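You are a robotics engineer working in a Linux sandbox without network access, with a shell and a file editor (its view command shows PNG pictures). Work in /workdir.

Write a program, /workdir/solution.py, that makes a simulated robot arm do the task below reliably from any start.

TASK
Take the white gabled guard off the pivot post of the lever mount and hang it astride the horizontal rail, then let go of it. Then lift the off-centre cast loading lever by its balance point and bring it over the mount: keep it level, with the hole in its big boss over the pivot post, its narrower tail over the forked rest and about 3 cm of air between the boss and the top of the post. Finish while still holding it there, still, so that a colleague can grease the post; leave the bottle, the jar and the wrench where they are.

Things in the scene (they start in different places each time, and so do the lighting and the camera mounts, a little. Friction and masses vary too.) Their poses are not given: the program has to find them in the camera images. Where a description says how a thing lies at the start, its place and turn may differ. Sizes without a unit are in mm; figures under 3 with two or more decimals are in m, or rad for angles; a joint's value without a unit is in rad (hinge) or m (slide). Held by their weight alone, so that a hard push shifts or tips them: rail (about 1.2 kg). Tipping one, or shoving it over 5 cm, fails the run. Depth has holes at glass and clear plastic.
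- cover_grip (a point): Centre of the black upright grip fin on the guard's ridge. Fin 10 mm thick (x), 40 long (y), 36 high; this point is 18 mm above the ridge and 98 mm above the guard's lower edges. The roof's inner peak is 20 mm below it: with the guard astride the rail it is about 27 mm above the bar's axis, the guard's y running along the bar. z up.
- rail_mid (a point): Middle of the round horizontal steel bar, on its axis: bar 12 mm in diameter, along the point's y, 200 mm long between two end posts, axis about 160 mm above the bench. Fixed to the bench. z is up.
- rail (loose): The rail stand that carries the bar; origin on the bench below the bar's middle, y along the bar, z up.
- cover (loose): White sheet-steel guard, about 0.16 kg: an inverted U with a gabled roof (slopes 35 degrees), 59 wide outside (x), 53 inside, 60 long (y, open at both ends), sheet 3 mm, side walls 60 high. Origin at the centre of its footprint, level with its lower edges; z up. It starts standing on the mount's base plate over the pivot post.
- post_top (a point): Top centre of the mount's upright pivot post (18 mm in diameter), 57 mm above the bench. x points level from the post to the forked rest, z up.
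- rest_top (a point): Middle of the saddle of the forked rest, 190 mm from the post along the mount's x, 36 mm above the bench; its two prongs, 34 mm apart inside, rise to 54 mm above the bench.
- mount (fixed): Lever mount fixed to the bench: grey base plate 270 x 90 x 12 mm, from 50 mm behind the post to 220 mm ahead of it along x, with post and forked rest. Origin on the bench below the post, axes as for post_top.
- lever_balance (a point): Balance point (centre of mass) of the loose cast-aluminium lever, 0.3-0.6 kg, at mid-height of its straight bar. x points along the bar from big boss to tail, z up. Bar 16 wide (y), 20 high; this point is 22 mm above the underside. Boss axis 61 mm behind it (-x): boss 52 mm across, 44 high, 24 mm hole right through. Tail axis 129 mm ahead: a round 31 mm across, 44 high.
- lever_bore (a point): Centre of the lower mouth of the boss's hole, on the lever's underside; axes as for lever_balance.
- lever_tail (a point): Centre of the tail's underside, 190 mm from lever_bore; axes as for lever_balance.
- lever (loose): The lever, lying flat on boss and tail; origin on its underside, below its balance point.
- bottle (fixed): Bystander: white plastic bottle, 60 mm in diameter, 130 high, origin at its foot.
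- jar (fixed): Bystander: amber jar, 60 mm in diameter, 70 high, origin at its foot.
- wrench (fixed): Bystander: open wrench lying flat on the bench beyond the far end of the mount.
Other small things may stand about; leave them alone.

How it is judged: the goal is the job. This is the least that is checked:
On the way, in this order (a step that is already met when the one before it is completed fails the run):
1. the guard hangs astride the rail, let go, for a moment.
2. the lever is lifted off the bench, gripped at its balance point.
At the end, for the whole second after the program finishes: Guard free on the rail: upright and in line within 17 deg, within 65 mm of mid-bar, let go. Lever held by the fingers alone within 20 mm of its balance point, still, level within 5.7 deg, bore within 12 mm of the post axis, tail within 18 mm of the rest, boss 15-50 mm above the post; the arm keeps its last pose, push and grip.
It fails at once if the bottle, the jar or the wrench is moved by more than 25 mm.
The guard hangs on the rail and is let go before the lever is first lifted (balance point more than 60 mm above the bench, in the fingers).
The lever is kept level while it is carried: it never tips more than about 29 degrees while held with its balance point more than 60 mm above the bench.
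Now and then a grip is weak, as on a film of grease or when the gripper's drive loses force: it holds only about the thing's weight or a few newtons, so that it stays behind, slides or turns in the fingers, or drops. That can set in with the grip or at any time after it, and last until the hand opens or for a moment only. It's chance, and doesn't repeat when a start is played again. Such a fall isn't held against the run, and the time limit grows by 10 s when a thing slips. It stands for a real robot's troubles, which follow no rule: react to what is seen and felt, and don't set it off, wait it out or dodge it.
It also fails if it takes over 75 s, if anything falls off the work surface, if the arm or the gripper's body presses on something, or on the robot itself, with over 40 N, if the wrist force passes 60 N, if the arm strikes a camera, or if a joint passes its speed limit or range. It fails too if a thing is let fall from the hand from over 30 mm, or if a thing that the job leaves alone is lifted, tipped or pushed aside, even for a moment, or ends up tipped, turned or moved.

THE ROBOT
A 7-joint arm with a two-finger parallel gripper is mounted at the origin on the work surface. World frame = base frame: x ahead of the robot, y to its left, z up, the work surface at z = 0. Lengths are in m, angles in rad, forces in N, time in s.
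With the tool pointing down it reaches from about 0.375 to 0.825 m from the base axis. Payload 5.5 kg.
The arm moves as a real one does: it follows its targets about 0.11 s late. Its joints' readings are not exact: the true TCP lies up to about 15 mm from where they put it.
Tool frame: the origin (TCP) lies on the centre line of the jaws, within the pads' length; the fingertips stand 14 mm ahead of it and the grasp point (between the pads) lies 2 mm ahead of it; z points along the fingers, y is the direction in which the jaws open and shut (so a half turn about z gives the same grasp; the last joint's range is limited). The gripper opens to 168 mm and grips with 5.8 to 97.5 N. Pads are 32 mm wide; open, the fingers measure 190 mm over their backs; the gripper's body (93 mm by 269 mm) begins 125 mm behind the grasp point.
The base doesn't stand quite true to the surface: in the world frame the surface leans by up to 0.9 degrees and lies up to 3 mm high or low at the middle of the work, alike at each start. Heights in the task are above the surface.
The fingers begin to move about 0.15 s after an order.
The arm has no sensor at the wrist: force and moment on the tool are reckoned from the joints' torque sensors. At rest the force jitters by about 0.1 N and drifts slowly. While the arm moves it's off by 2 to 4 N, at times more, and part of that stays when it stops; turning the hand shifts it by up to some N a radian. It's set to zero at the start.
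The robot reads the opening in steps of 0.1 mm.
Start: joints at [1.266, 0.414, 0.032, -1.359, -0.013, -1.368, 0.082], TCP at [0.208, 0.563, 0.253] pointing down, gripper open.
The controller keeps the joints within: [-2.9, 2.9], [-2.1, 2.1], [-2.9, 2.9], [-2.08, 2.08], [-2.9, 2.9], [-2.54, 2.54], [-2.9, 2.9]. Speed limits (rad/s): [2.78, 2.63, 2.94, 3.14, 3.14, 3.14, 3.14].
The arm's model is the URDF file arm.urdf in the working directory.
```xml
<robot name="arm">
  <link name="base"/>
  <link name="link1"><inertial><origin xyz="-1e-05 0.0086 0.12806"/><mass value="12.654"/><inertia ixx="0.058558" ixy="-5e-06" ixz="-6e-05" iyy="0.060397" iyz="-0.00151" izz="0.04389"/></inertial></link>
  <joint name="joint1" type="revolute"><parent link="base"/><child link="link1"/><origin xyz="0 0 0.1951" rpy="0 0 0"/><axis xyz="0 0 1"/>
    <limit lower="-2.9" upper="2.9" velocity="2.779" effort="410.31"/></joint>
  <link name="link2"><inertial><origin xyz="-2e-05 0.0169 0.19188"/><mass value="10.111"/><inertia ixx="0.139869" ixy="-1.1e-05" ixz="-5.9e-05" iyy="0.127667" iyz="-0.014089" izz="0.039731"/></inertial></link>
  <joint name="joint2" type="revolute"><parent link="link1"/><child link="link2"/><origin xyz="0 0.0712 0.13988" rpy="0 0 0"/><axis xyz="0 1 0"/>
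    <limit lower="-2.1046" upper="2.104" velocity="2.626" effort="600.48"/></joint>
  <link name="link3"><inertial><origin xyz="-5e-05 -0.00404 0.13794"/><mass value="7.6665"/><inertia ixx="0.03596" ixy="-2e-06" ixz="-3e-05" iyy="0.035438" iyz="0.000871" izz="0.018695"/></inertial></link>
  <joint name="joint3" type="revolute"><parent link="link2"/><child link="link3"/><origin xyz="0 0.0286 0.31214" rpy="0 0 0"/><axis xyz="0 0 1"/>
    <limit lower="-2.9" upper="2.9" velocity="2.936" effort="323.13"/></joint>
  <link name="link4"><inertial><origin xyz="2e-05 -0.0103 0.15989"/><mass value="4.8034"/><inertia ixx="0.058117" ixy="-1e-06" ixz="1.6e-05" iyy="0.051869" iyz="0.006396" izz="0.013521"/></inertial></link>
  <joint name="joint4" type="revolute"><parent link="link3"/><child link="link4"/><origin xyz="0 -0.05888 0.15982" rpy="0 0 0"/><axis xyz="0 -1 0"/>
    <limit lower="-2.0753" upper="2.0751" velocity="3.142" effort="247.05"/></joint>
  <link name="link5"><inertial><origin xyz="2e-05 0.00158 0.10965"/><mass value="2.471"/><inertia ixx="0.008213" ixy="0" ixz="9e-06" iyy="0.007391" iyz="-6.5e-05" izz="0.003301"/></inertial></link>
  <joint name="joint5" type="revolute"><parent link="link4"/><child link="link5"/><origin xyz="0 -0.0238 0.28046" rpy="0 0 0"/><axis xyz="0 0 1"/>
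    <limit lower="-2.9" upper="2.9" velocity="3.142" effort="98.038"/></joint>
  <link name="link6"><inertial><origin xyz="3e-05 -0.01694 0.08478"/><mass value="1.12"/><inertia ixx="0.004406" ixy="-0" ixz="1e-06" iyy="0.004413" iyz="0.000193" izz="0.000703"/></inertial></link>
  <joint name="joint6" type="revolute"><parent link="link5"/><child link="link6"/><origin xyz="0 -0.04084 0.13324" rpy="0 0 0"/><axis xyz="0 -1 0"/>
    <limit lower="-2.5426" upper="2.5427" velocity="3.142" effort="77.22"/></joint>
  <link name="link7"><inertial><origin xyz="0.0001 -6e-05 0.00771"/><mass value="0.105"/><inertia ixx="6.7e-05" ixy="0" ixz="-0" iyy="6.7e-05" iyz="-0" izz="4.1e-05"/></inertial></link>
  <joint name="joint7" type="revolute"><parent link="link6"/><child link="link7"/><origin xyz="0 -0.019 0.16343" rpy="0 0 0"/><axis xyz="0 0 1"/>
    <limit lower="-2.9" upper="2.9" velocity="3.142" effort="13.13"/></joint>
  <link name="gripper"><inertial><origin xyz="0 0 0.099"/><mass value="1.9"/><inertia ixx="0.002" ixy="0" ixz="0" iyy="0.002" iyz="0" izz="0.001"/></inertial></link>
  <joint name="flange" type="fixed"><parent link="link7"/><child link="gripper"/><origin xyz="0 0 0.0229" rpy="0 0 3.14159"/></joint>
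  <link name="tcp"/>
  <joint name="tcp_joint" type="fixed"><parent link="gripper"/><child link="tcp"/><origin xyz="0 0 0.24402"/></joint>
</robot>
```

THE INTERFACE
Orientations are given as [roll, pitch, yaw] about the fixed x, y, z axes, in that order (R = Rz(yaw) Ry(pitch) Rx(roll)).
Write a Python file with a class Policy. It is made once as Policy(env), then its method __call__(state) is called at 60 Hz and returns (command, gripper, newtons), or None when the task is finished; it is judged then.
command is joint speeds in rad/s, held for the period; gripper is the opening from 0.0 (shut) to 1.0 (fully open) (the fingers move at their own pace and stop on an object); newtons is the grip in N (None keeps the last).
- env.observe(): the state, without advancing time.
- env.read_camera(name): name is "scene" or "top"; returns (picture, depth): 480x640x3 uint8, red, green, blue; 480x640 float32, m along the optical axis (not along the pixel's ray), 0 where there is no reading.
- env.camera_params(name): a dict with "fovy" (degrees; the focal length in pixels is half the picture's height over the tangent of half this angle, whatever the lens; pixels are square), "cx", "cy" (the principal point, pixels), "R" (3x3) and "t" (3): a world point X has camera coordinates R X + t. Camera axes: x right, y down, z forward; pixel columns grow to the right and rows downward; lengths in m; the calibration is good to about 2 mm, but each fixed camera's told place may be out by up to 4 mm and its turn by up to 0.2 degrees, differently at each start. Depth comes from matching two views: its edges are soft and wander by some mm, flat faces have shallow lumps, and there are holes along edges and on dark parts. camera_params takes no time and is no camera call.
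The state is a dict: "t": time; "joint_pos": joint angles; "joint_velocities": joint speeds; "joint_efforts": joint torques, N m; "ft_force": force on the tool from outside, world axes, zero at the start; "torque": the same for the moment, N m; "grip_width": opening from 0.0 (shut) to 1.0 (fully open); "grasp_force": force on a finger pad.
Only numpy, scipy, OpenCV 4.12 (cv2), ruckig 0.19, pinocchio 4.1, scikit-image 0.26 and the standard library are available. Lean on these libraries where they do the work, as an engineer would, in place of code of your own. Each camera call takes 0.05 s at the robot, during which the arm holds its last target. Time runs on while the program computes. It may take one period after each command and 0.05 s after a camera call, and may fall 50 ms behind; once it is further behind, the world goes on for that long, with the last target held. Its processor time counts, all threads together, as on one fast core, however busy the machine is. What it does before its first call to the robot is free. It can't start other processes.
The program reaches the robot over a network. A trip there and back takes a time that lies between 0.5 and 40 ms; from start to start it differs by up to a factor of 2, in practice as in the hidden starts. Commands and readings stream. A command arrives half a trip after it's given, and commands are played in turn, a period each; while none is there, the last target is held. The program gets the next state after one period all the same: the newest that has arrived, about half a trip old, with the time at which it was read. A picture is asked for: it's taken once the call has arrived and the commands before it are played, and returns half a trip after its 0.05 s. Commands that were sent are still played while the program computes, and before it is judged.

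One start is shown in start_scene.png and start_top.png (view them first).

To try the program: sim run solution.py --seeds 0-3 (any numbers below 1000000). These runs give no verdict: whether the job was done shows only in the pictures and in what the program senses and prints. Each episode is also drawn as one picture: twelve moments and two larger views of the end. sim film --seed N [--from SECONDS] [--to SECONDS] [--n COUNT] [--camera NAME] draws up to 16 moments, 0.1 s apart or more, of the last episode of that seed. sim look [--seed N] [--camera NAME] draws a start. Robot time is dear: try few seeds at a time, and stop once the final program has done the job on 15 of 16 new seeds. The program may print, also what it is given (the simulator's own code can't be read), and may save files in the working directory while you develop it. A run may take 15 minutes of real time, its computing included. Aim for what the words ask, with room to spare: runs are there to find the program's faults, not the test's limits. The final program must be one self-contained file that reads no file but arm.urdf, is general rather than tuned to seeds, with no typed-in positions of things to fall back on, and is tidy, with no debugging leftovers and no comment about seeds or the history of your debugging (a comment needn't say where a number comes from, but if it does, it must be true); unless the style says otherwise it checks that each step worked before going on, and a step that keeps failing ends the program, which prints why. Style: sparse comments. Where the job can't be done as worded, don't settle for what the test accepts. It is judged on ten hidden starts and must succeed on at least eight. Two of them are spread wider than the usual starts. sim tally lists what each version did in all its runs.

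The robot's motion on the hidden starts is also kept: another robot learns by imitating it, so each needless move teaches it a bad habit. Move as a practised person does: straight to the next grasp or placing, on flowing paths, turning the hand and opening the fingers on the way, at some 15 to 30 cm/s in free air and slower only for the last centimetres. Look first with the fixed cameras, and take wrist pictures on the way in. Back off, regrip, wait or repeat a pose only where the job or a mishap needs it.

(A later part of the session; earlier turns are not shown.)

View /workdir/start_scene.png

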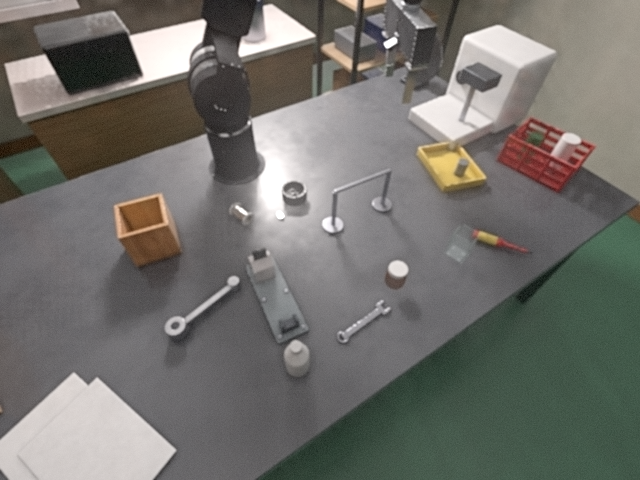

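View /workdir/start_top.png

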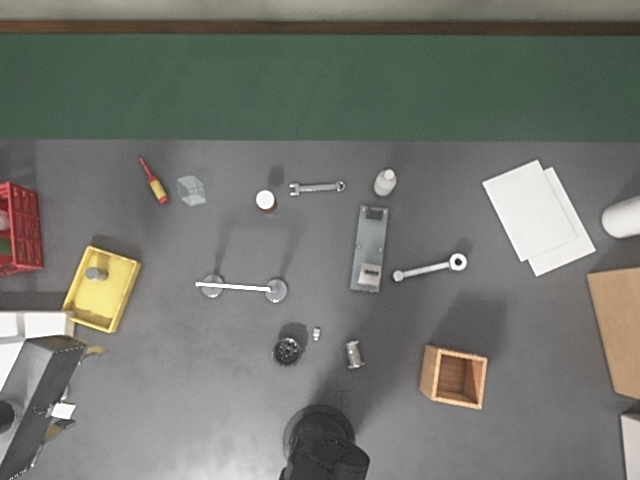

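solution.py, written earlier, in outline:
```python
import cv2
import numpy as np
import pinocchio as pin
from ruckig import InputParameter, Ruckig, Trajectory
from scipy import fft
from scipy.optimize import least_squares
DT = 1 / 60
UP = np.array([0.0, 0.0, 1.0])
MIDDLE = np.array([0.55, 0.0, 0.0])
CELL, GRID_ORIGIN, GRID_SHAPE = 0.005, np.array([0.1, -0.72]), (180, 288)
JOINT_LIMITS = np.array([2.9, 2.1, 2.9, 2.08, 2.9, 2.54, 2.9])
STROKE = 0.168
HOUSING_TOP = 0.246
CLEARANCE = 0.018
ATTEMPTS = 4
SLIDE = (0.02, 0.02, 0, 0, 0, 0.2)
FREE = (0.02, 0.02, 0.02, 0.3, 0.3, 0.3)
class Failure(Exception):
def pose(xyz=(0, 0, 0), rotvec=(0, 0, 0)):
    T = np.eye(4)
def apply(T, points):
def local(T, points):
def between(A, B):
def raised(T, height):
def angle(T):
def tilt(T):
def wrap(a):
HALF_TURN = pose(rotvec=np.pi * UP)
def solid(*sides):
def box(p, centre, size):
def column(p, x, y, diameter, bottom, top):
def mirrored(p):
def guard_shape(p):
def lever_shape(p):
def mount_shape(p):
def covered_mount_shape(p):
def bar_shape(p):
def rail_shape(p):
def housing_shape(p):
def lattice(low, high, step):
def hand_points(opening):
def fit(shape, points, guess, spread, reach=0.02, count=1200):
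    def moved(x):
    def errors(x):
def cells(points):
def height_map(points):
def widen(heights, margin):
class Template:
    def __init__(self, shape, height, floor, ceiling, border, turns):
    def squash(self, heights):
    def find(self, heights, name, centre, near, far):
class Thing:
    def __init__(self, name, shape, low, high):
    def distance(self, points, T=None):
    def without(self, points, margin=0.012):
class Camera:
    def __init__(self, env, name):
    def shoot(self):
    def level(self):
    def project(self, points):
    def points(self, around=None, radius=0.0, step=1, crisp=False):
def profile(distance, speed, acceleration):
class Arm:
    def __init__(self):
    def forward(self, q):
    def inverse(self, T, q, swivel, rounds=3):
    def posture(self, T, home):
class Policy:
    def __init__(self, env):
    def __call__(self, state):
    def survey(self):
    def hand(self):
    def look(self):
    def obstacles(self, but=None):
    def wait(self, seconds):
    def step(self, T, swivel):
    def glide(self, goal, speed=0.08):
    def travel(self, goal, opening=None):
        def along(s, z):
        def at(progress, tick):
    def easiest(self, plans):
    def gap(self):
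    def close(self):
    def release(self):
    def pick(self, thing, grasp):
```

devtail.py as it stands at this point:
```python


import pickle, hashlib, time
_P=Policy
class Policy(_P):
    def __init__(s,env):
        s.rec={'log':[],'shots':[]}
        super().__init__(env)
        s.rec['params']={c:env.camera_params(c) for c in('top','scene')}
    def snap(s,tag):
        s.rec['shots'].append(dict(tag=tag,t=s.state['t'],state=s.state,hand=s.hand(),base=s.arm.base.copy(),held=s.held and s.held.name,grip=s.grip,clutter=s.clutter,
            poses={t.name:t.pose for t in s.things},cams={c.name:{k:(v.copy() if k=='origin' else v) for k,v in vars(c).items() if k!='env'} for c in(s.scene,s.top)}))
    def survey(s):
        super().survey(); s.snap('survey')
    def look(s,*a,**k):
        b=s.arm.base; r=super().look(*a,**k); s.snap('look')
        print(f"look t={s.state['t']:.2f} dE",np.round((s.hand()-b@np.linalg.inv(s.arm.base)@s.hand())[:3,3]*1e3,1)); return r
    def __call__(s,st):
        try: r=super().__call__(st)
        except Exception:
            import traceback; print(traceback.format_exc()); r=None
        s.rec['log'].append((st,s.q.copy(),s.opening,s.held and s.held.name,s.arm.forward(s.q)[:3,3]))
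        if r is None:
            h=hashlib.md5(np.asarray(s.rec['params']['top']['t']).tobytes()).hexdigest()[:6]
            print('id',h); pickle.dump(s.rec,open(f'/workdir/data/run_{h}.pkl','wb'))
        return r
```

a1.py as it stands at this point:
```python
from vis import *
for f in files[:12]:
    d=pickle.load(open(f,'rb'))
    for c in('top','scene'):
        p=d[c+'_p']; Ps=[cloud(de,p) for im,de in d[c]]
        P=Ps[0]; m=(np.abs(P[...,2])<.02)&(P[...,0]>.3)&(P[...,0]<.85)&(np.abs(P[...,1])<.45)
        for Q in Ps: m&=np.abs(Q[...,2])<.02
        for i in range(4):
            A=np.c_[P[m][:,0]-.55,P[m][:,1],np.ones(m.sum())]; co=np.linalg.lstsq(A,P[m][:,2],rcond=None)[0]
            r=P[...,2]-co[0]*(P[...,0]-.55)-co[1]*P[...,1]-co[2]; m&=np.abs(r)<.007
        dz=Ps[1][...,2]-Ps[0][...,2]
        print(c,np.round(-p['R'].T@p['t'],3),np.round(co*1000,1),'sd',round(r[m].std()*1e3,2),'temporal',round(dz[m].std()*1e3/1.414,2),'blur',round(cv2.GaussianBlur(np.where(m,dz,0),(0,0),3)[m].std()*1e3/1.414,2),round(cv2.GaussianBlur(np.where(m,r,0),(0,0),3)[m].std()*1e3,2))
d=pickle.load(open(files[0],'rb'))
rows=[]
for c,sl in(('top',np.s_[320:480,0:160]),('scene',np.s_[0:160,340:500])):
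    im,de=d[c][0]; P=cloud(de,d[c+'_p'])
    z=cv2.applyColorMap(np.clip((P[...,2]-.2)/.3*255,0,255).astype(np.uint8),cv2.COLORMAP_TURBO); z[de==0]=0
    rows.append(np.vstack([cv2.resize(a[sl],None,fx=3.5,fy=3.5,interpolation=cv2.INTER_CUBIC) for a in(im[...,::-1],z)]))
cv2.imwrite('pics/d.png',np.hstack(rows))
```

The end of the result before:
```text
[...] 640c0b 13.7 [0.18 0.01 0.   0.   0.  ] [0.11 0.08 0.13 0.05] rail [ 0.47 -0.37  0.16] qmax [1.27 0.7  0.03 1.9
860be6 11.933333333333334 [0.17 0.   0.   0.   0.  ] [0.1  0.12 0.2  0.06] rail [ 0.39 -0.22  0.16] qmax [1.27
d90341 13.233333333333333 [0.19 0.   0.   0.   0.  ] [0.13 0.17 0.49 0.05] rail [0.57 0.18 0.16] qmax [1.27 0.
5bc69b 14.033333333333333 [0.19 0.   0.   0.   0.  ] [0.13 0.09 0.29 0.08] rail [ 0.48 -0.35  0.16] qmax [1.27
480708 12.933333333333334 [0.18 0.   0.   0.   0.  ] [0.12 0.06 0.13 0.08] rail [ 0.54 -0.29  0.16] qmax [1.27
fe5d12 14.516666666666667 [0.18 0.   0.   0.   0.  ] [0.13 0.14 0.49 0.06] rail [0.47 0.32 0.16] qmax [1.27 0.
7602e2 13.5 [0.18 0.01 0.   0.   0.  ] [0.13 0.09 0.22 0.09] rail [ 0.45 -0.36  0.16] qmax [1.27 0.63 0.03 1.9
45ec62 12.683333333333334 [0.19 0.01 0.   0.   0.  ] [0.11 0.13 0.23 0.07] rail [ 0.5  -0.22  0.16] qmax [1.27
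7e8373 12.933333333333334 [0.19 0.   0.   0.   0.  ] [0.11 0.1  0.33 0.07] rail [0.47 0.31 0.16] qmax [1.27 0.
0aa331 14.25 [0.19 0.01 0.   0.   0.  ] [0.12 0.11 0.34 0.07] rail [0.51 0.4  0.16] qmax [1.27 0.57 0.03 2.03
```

```bash
cd /workdir; cat > go.sh <<'E'
cat solution.py devtail.py $2 > dev.py; sim run dev.py --seeds $1
E
sh go.sh 0-3
```

```text
seed 0: ran (16.99 s, 0.15 s of it while the program computed)
  peaks (forces smoothed over 0.04 s; joint_speed as a share of its limit): {'wrist_N': 11.95, 'joint_speed': 0.33}
  printed:
    look t=3.27 dE [-0.2  2.7  4.7]
    look t=6.67 dE [-0.5 -1.6  1. ]
    look t=11.32 dE [-0.3  7.1 -3.1]
    look t=14.97 dE [ 2.7 -4.2  0.2]
    look t=15.69 dE [ 0.4  0.3 -0.3]
    id 4e0cbc
seed 1: ran (16.87 s, 0.14 s of it while the program computed)
  peaks (forces smoothed over 0.04 s; joint_speed as a share of its limit): {'wrist_N': 11.83, 'joint_speed': 0.3}
  printed:
    look t=2.69 dE [4.2 0.6 1.2]
    look t=6.09 dE [-3.2 -0.3  0.5]
    look t=10.74 dE [ 7.  -1.8 -1.6]
    look t=14.88 dE [-2.   3.2  1.7]
    look t=15.57 dE [ 0.   0.1 -0.6]
    id 1338c4
seed 2: ran (17.05 s, 0.16 s of it while the program computed)
  peaks (forces smoothed over 0.04 s; joint_speed as a share of its limit): {'wrist_N': 9.74, 'joint_speed': 0.29}
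  printed:
    look t=3.21 dE [2.3 4.7 2.5]
    look t=6.64 dE [-0.7 -0.1  0.3]
    look t=11.58 dE [ 0.1  3.9 -2.5]
    look t=15.08 dE [ 2.4 -1.9  0.6]
    look t=15.75 dE [ 0.3 -0.1  0.2]
    id 5bc69b
seed 3: ran (16.74 s, 0.13 s of it while the program computed)
  peaks (forces smoothed over 0.04 s; joint_speed as a share of its limit): {'wrist_N': 11.03, 'joint_speed': 0.37}
  printed:
    look t=3.28 dE [5.6 2.4 2.2]
    look t=6.70 dE [ 0.1 -0.3  1.5]
    look t=11.20 dE [-1.3  2.8 -3.8]
    look t=14.78 dE [ 3.2 -1.1  0.8]
    look t=15.44 dE [ 0.1  0.7 -0.3]
    id 640c0b
seed 0 drawn, picture: /workdir/pics/film_19_0.png
seed 1 drawn, picture: /workdir/pics/film_19_1.png
seed 2 drawn, picture: /workdir/pics/film_19_2.png
seed 3 drawn, picture: /workdir/pics/film_19_3.png
4 run
```

View /workdir/pics/film_19_0.png

```bash
cd /workdir; cat > ov.py <<'E'
import sys,pickle,cv2,numpy as np,solution as S
from solution import *
np.set_printoptions(precision=1,suppress=True,linewidth=190)
def cam(d):
    c=Camera.__new__(Camera); c.__dict__.update(d); return c
def circ(x,y,z,r): a=np.linspace(0,6.283,int(r*1400)); return np.c_[x+r*np.cos(a),y+r*np.sin(a),z+0*a]
def poly(*P):
    return np.vstack([np.linspace(a,b,int(np.linalg.norm(np.subtract(a,b))*220)+2) for a,b in zip(P,P[1:]+P[:1])])
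def rect(x0,x1,y0,y1,z): return poly((x0,y0,z),(x1,y0,z),(x1,y1,z),(x0,y1,z))
W={'lever':np.vstack([circ(-.061,0,.022,.026),circ(-.061,0,.022,.012),circ(.129,0,.022,.0155),rect(-.035,.113,-.008,.008,.01)]),
'mount':np.vstack([rect(-.05,.22,-.045,.045,.012),circ(0,0,.057,.009),rect(.179,.201,.017,.025,.054),rect(.179,.201,-.025,-.017,.054)]),
'guard':np.vstack([rect(-.0295,.0295,-.03,.03,-.038),rect(-.005,.005,-.02,.02,.018),rect(-.0295,.0295,-.03,.03,-.098)]),
'rail':np.vstack([poly((0,-.1,-.16),(0,-.1,0),(0,.1,0),(0,.1,-.16))])}
def tile(c,X,poses,w=110,h=90,s=4):
    u=c.project(X[None])[0][0].round()
    im=cv2.getRectSubPix(c.picture,(w+1,h+1),tuple(map(float,u)))[...,::-1]
    im=cv2.resize(((im/255.)**.8*255).astype(np.uint8),None,fx=s,fy=s,interpolation=cv2.INTER_CUBIC)
    for n,T in poses.items():
        uv=((c.project(apply(T,W[n]))[0]-u+[w/2,h/2]+.5)*s-.5).round().astype(int)
        for a,b in uv:
            if 0<=a<im.shape[1] and 0<=b<im.shape[0]: im[b,a]=(0,0,255) if n!='mount' else (0,255,0)
    return im
if __name__=='__main__':
    rows=[]
    for h in sys.argv[1:]:
        r=pickle.load(open(f'data/run_{h}.pkl','rb')); row=[]
        for s in r['shots'][1:4]+r['shots'][-1:]:
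            p=dict(s['poses'])
            if s['held']: p[s['held']]=s['hand']@s['grip']
            row.append(tile(cam(s['cams']['scene']),s['hand'][:3,3]+(.03,0,-.04),p))
        rows.append(np.hstack(row))
    cv2.imwrite('pics/d.png',np.vstack(rows))
E
python3 ov.py 4e0cbc 1338c4 5bc69b 640c0b
cat > lg.py <<'E'
import sys,pickle,numpy as np
np.set_printoptions(precision=1,suppress=True,linewidth=190)
r=pickle.load(open(f'data/run_{sys.argv[1]}.pkl','rb')); a,b,k=float(sys.argv[2]),float(sys.argv[3]),int(sys.argv[4])
for st,q,o,held,p in r['log'][::k]:
    if a<=st['t']<=b: print(f"{st['t']:.2f} {held} o{o*1e3:.0f} w{st['grip_width']*168:.1f} g{st['grasp_force']:.1f}",p*1e3,st['ft_force'],st['torque']*10)
E
python3 lg.py 4e0cbc 3.6 5.4 4;python3 lg.py 4e0cbc 7 8.2 5; python3 lg.py 4e0cbc 12 16 8
```

View /workdir/pics/d.png

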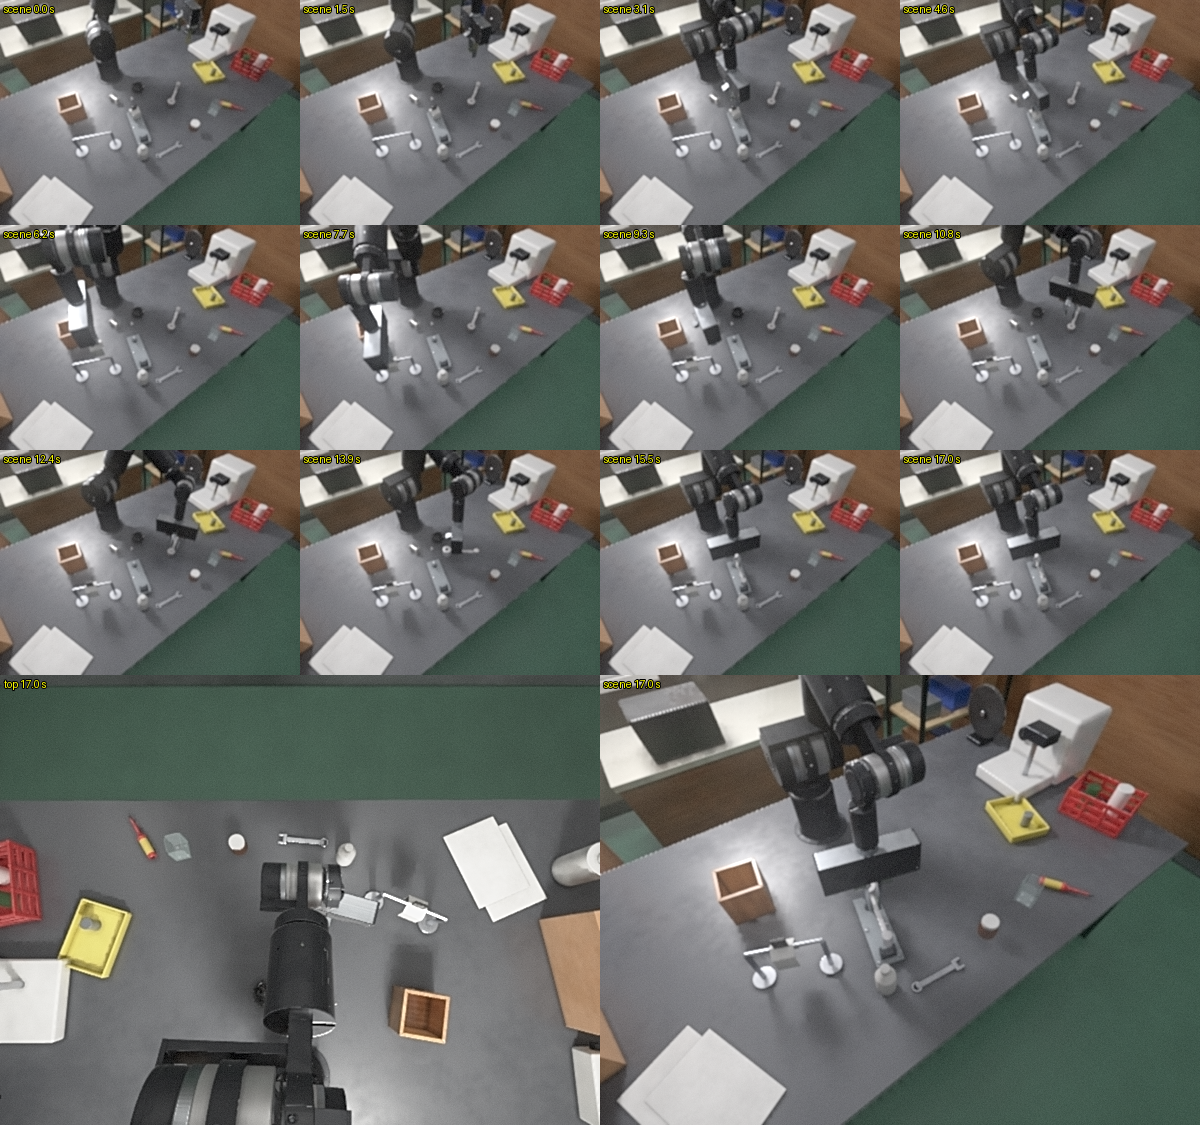

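```text
3.63 None o50 w50.0 g0.0 [468.9 -51.6 143. ] [-2.1 -0.7 -0.9] [-1.   3.2  0.7]
3.70 None o50 w50.0 g0.0 [468.9 -51.8 137.7] [-2.6  0.8 -0.8] [ 1.7  4.2 -0. ]
3.77 None o50 w50.0 g0.0 [468.9 -52.1 132.3] [-2.6 -0.1 -0.6] [0.2 4.4 0.5]
3.83 None o50 w50.0 g0.0 [469.  -52.4 127. ] [-2.5 -0.1 -0.1] [0.4 4.4 0.4]
3.90 None o50 w50.0 g0.0 [469.  -52.7 121.7] [-2.6  0.5 -0.5] [1.3 4.3 0.2]
3.97 None o50 w50.0 g0.0 [469.  -53.  116.9] [-3.3  0.9 -0.8] [1.8 5.4 0.2]
4.03 None o50 w50.0 g0.0 [469.  -53.2 113.5] [-2.8  1.6 -0.5] [ 3.2  4.7 -0.2]
4.10 None o50 w50.0 g0.0 [469.  -53.2 112.2] [-2.5  0.7 -1.3] [1.7 4.1 0.1]
4.17 None o50 w50.0 g0.0 [469.  -53.2 112. ] [-2.5  1.3 -1.4] [ 2.8  3.9 -0.3]
4.23 None o0 w50.0 g0.0 [469.  -53.2 112. ] [-1.9  0.8 -1.1] [ 1.9  3.  -0.1]
4.30 None o0 w50.0 g0.0 [469.  -53.2 112. ] [-1.6  0.8 -1.3] [ 1.6  2.2 -0.1]
4.37 None o0 w49.2 g0.0 [469.  -53.2 112. ] [-2.1  0.7 -1.5] [1.4 3.1 0.1]
4.43 None o0 w39.6 g0.0 [469.  -53.2 112. ] [-2.1  0.9 -1.6] [ 1.6  3.1 -0. ]
4.50 None o0 w26.3 g0.0 [469.  -53.2 112. ] [-2.   0.7 -1.5] [1.4 3.1 0. ]
4.57 None o0 w11.9 g0.1 [469.  -53.2 112. ] [-2.2  0.7 -1.6] [ 1.5  3.5 -0. ]
4.63 guard o0 w9.9 g39.9 [469.  -53.2 112.3] [-2.7  1.8  8.4] [ 4.4  7.2 -0. ]
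4.70 guard o0 w9.9 g39.9 [469.  -53.2 114.1] [-2.5  1.8  8.7] [ 4.3  6.8 -0. ]
4.77 guard o0 w9.9 g39.9 [469.  -53.2 119.2] [-4.   1.4  2.9] [ 3.2 10.4 -0.1]
4.83 guard o0 w9.9 g39.9 [469.  -53.2 128.1] [-1.9  0.6 -5. ] [1.5 2.8 0.1]
4.90 guard o0 w9.9 g23.5 [469.  -53.2 139.9] [-3.8  0.8 -5.4] [1.7 6.7 0.1]
4.97 guard o0 w9.9 g40.0 [469.  -53.3 153.1] [-4.  -0.2 -5.1] [-0.4  6.5  0.6]
5.03 guard o0 w9.9 g40.0 [469.2 -54.3 166.4] [-1.5  0.2 -2.3] [1.  2.7 0.2]
5.10 guard o0 w9.9 g40.0 [469.8 -57.5 179.8] [-3.6  1.1 -2.9] [2.  5.8 0.4]
5.17 guard o0 w9.9 g40.0 [471.  -63.6 193.1] [-3.5  0.3 -1.3] [1.1 6.1 0.7]
5.23 guard o0 w9.9 g40.0 [472.7 -72.8 206.4] [-2.2  2.3 -3.2] [ 3.9  3.2 -0.1]
5.30 guard o0 w9.9 g40.0 [475.1 -85.  219.8] [-1.6  3.4 -4. ] [ 5.3  2.  -0.6]
5.37 guard o0 w9.9 g40.0 [ 478.  -100.2  233.1] [-3.2  2.6 -1.8] [4.4 5.6 0.1]
7.02 guard o0 w9.9 g40.0 [ 526.9 -359.7  263.1] [-0.1 -0.3 -1.5] [-0.2 -0.1  0.1]
7.10 guard o0 w9.9 g40.0 [ 527.  -359.5  250.7] [-0.9  1.2 -1. ] [ 2.7  1.9 -0.2]
7.18 guard o0 w9.9 g40.0 [ 527.  -359.3  238.2] [ 0.3  1.  -2.8] [ 2.1 -0.9 -0.5]
7.27 guard o0 w9.9 g40.0 [ 527.1 -359.1  225.7] [ 0.   1.2 -1.7] [ 2.8 -0.1 -0.5]
7.35 guard o0 w9.9 g40.0 [ 527.2 -358.9  213.7] [-0.2 -0.2 -2.2] [0.1 0.4 0.2]
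7.43 guard o0 w9.9 g40.0 [ 527.2 -358.7  204. ] [ 0.6 -1.1 -3.2] [-1.6 -1.4  0.2]
7.52 guard o0 w9.9 g40.0 [ 527.2 -358.6  198.2] [ 0.6  1.2 -3. ] [ 2.7 -0.9 -0.6]
7.60 guard o0 w9.9 g40.0 [ 527.3 -358.5  196.1] [ 0.8  0.8 -4.2] [ 1.7 -1.8 -0.6]
7.68 guard o0 w9.9 g40.0 [ 527.3 -358.5  195.9] [ 0.2  1.1 -3.5] [ 2.4 -0.6 -0.5]
7.77 None o45 w9.9 g40.0 [ 527.3 -358.5  195.9] [ 1.   1.2 -2.9] [ 2.6 -2.  -0.7]
7.85 None o45 w9.9 g40.0 [ 527.3 -358.5  195.9] [ 0.3  1.4 -2.4] [ 2.9 -0.2 -0.8]
7.93 None o45 w20.2 g0.0 [ 527.3 -358.5  195.9] [ 0.5  1.6 -1. ] [ 2.8 -1.2 -0.7]
8.02 None o50 w37.0 g0.0 [ 527.3 -358.5  196.4] [ 0.4  1.  -0.7] [ 2.2 -0.9 -0.5]
8.10 None o50 w43.5 g0.0 [ 527.3 -358.5  200.1] [ 0.6  1.3 -0.7] [ 2.3 -1.1 -0.6]
8.18 None o50 w48.7 g0.0 [ 527.3 -358.5  208.8] [ 1.2  0.6 -2.2] [ 1.5 -1.7 -0.4]
12.01 None o50 w50.0 g0.0 [491.8 264.1  25.3] [-7.4 -2.5 -1.5] [-3.6 12.2  0.1]
12.14 None o50 w50.0 g0.0 [491.8 263.8  24. ] [-7.  -1.9 -1.3] [-2.9 11.8 -0.2]
12.28 None o0 w50.0 g0.0 [491.8 263.8  24. ] [-8.  -0.9 -0.8] [-1.2 13.4 -0.7]
12.41 None o0 w36.5 g0.0 [491.8 263.8  24. ] [-8.1 -0.8 -0.6] [-1.1 13.5 -0.8]
12.54 lever o0 w15.8 g59.9 [491.8 263.8  24.1] [-6.8  1.2 12.8] [ 2.7 13.8 -0.6]
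12.68 lever o0 w15.8 g59.9 [491.8 263.7  29.5] [-7.4  0.7  8.8] [ 1.5 15.  -0.6]
12.81 lever o0 w15.8 g59.9 [492.1 260.   48.8] [-7.3 -0.6 -8.8] [-0.8 11.9 -0.3]
12.94 lever o0 w15.8 g59.9 [493.2 248.1  75.1] [-7.2 -0.9 -6.9] [-1.3 11.8  0.2]
13.07 lever o0 w15.8 g59.9 [494.9 227.7  98.8] [-6.2  1.2 -4.5] [ 1.9 10.7 -0.2]
13.21 lever o0 w15.8 g59.9 [497.2 202.3 109.9] [-6.4 -0.8 -5.4] [-1.1 10.1  0.6]
13.34 lever o0 w15.8 g59.9 [499.4 176.4 111. ] [-4.4  1.3 -3.4] [2.4 8.  0. ]
13.47 lever o0 w15.8 g59.9 [501.7 150.5 111. ] [-2.7  0.8 -5.3] [ 1.7  4.6 -0. ]
13.61 lever o0 w15.8 g59.9 [503.9 124.6 111. ] [-2.4  0.5 -5.9] [1.1 3.9 0.1]
13.74 lever o0 w15.8 g59.9 [506.2  98.6 111. ] [ 0.5  0.2 -5. ] [ 0.7 -0.9 -0.3]
13.88 lever o0 w15.8 g59.9 [508.4  72.7 111. ] [ 1.3  2.  -5.4] [ 3.7 -2.5 -1.2]
14.01 lever o0 w15.8 g59.9 [510.7  46.8 111. ] [ 3.4 -0.9 -6.5] [-1.9 -6.2 -1.3]
14.14 lever o0 w15.8 g59.9 [512.9  20.9 111. ] [ 4.1 -0.7 -5.7] [-1.2 -6.9 -1.6]
14.28 lever o0 w15.8 g59.9 [515.2  -5.  111. ] [ 4.6 -3.4 -6.1] [-5.8 -7.7 -2. ]
14.41 lever o0 w15.8 g59.9 [517.4 -30.8 111. ] [ 5.9 -4.5 -5.5] [-7.5 -9.9 -3.2]
14.54 lever o0 w15.8 g59.9 [519.3 -52.9 111. ] [ 4.1 -6.1 -6.7] [-10.7  -6.4  -2.8]
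14.68 lever o0 w15.8 g59.9 [520.5 -66.7 111. ] [ 6.4 -6.8 -6.3] [-11.4 -10.2  -4.1]
14.81 lever o0 w15.8 g59.9 [521.  -72.2 111. ] [ 5.8 -8.9 -3.9] [-14.   -9.7  -4.5]
14.99 lever o0 w15.8 g59.9 [523.7 -76.8 111.2] [ 5.8 -7.1 -5.4] [-12.1  -9.2  -4.3]
15.12 lever o0 w15.8 g59.9 [522.6 -74.9 111.1] [ 4.7 -7.9 -5.2] [-13.1  -7.8  -4.1]
15.26 lever o0 w15.8 g59.9 [521.1 -72.7 111. ] [ 5.7 -9.  -4.5] [-14.9  -9.5  -4.4]
15.39 lever o0 w15.8 g59.9 [521.  -72.6 111. ] [ 5.  -8.5 -6.2] [-14.5  -8.3  -4.5]
15.53 lever o0 w15.8 g59.9 [521.  -72.6 111. ] [ 5.  -8.9 -6.2] [-15.4  -8.2  -4.3]
```

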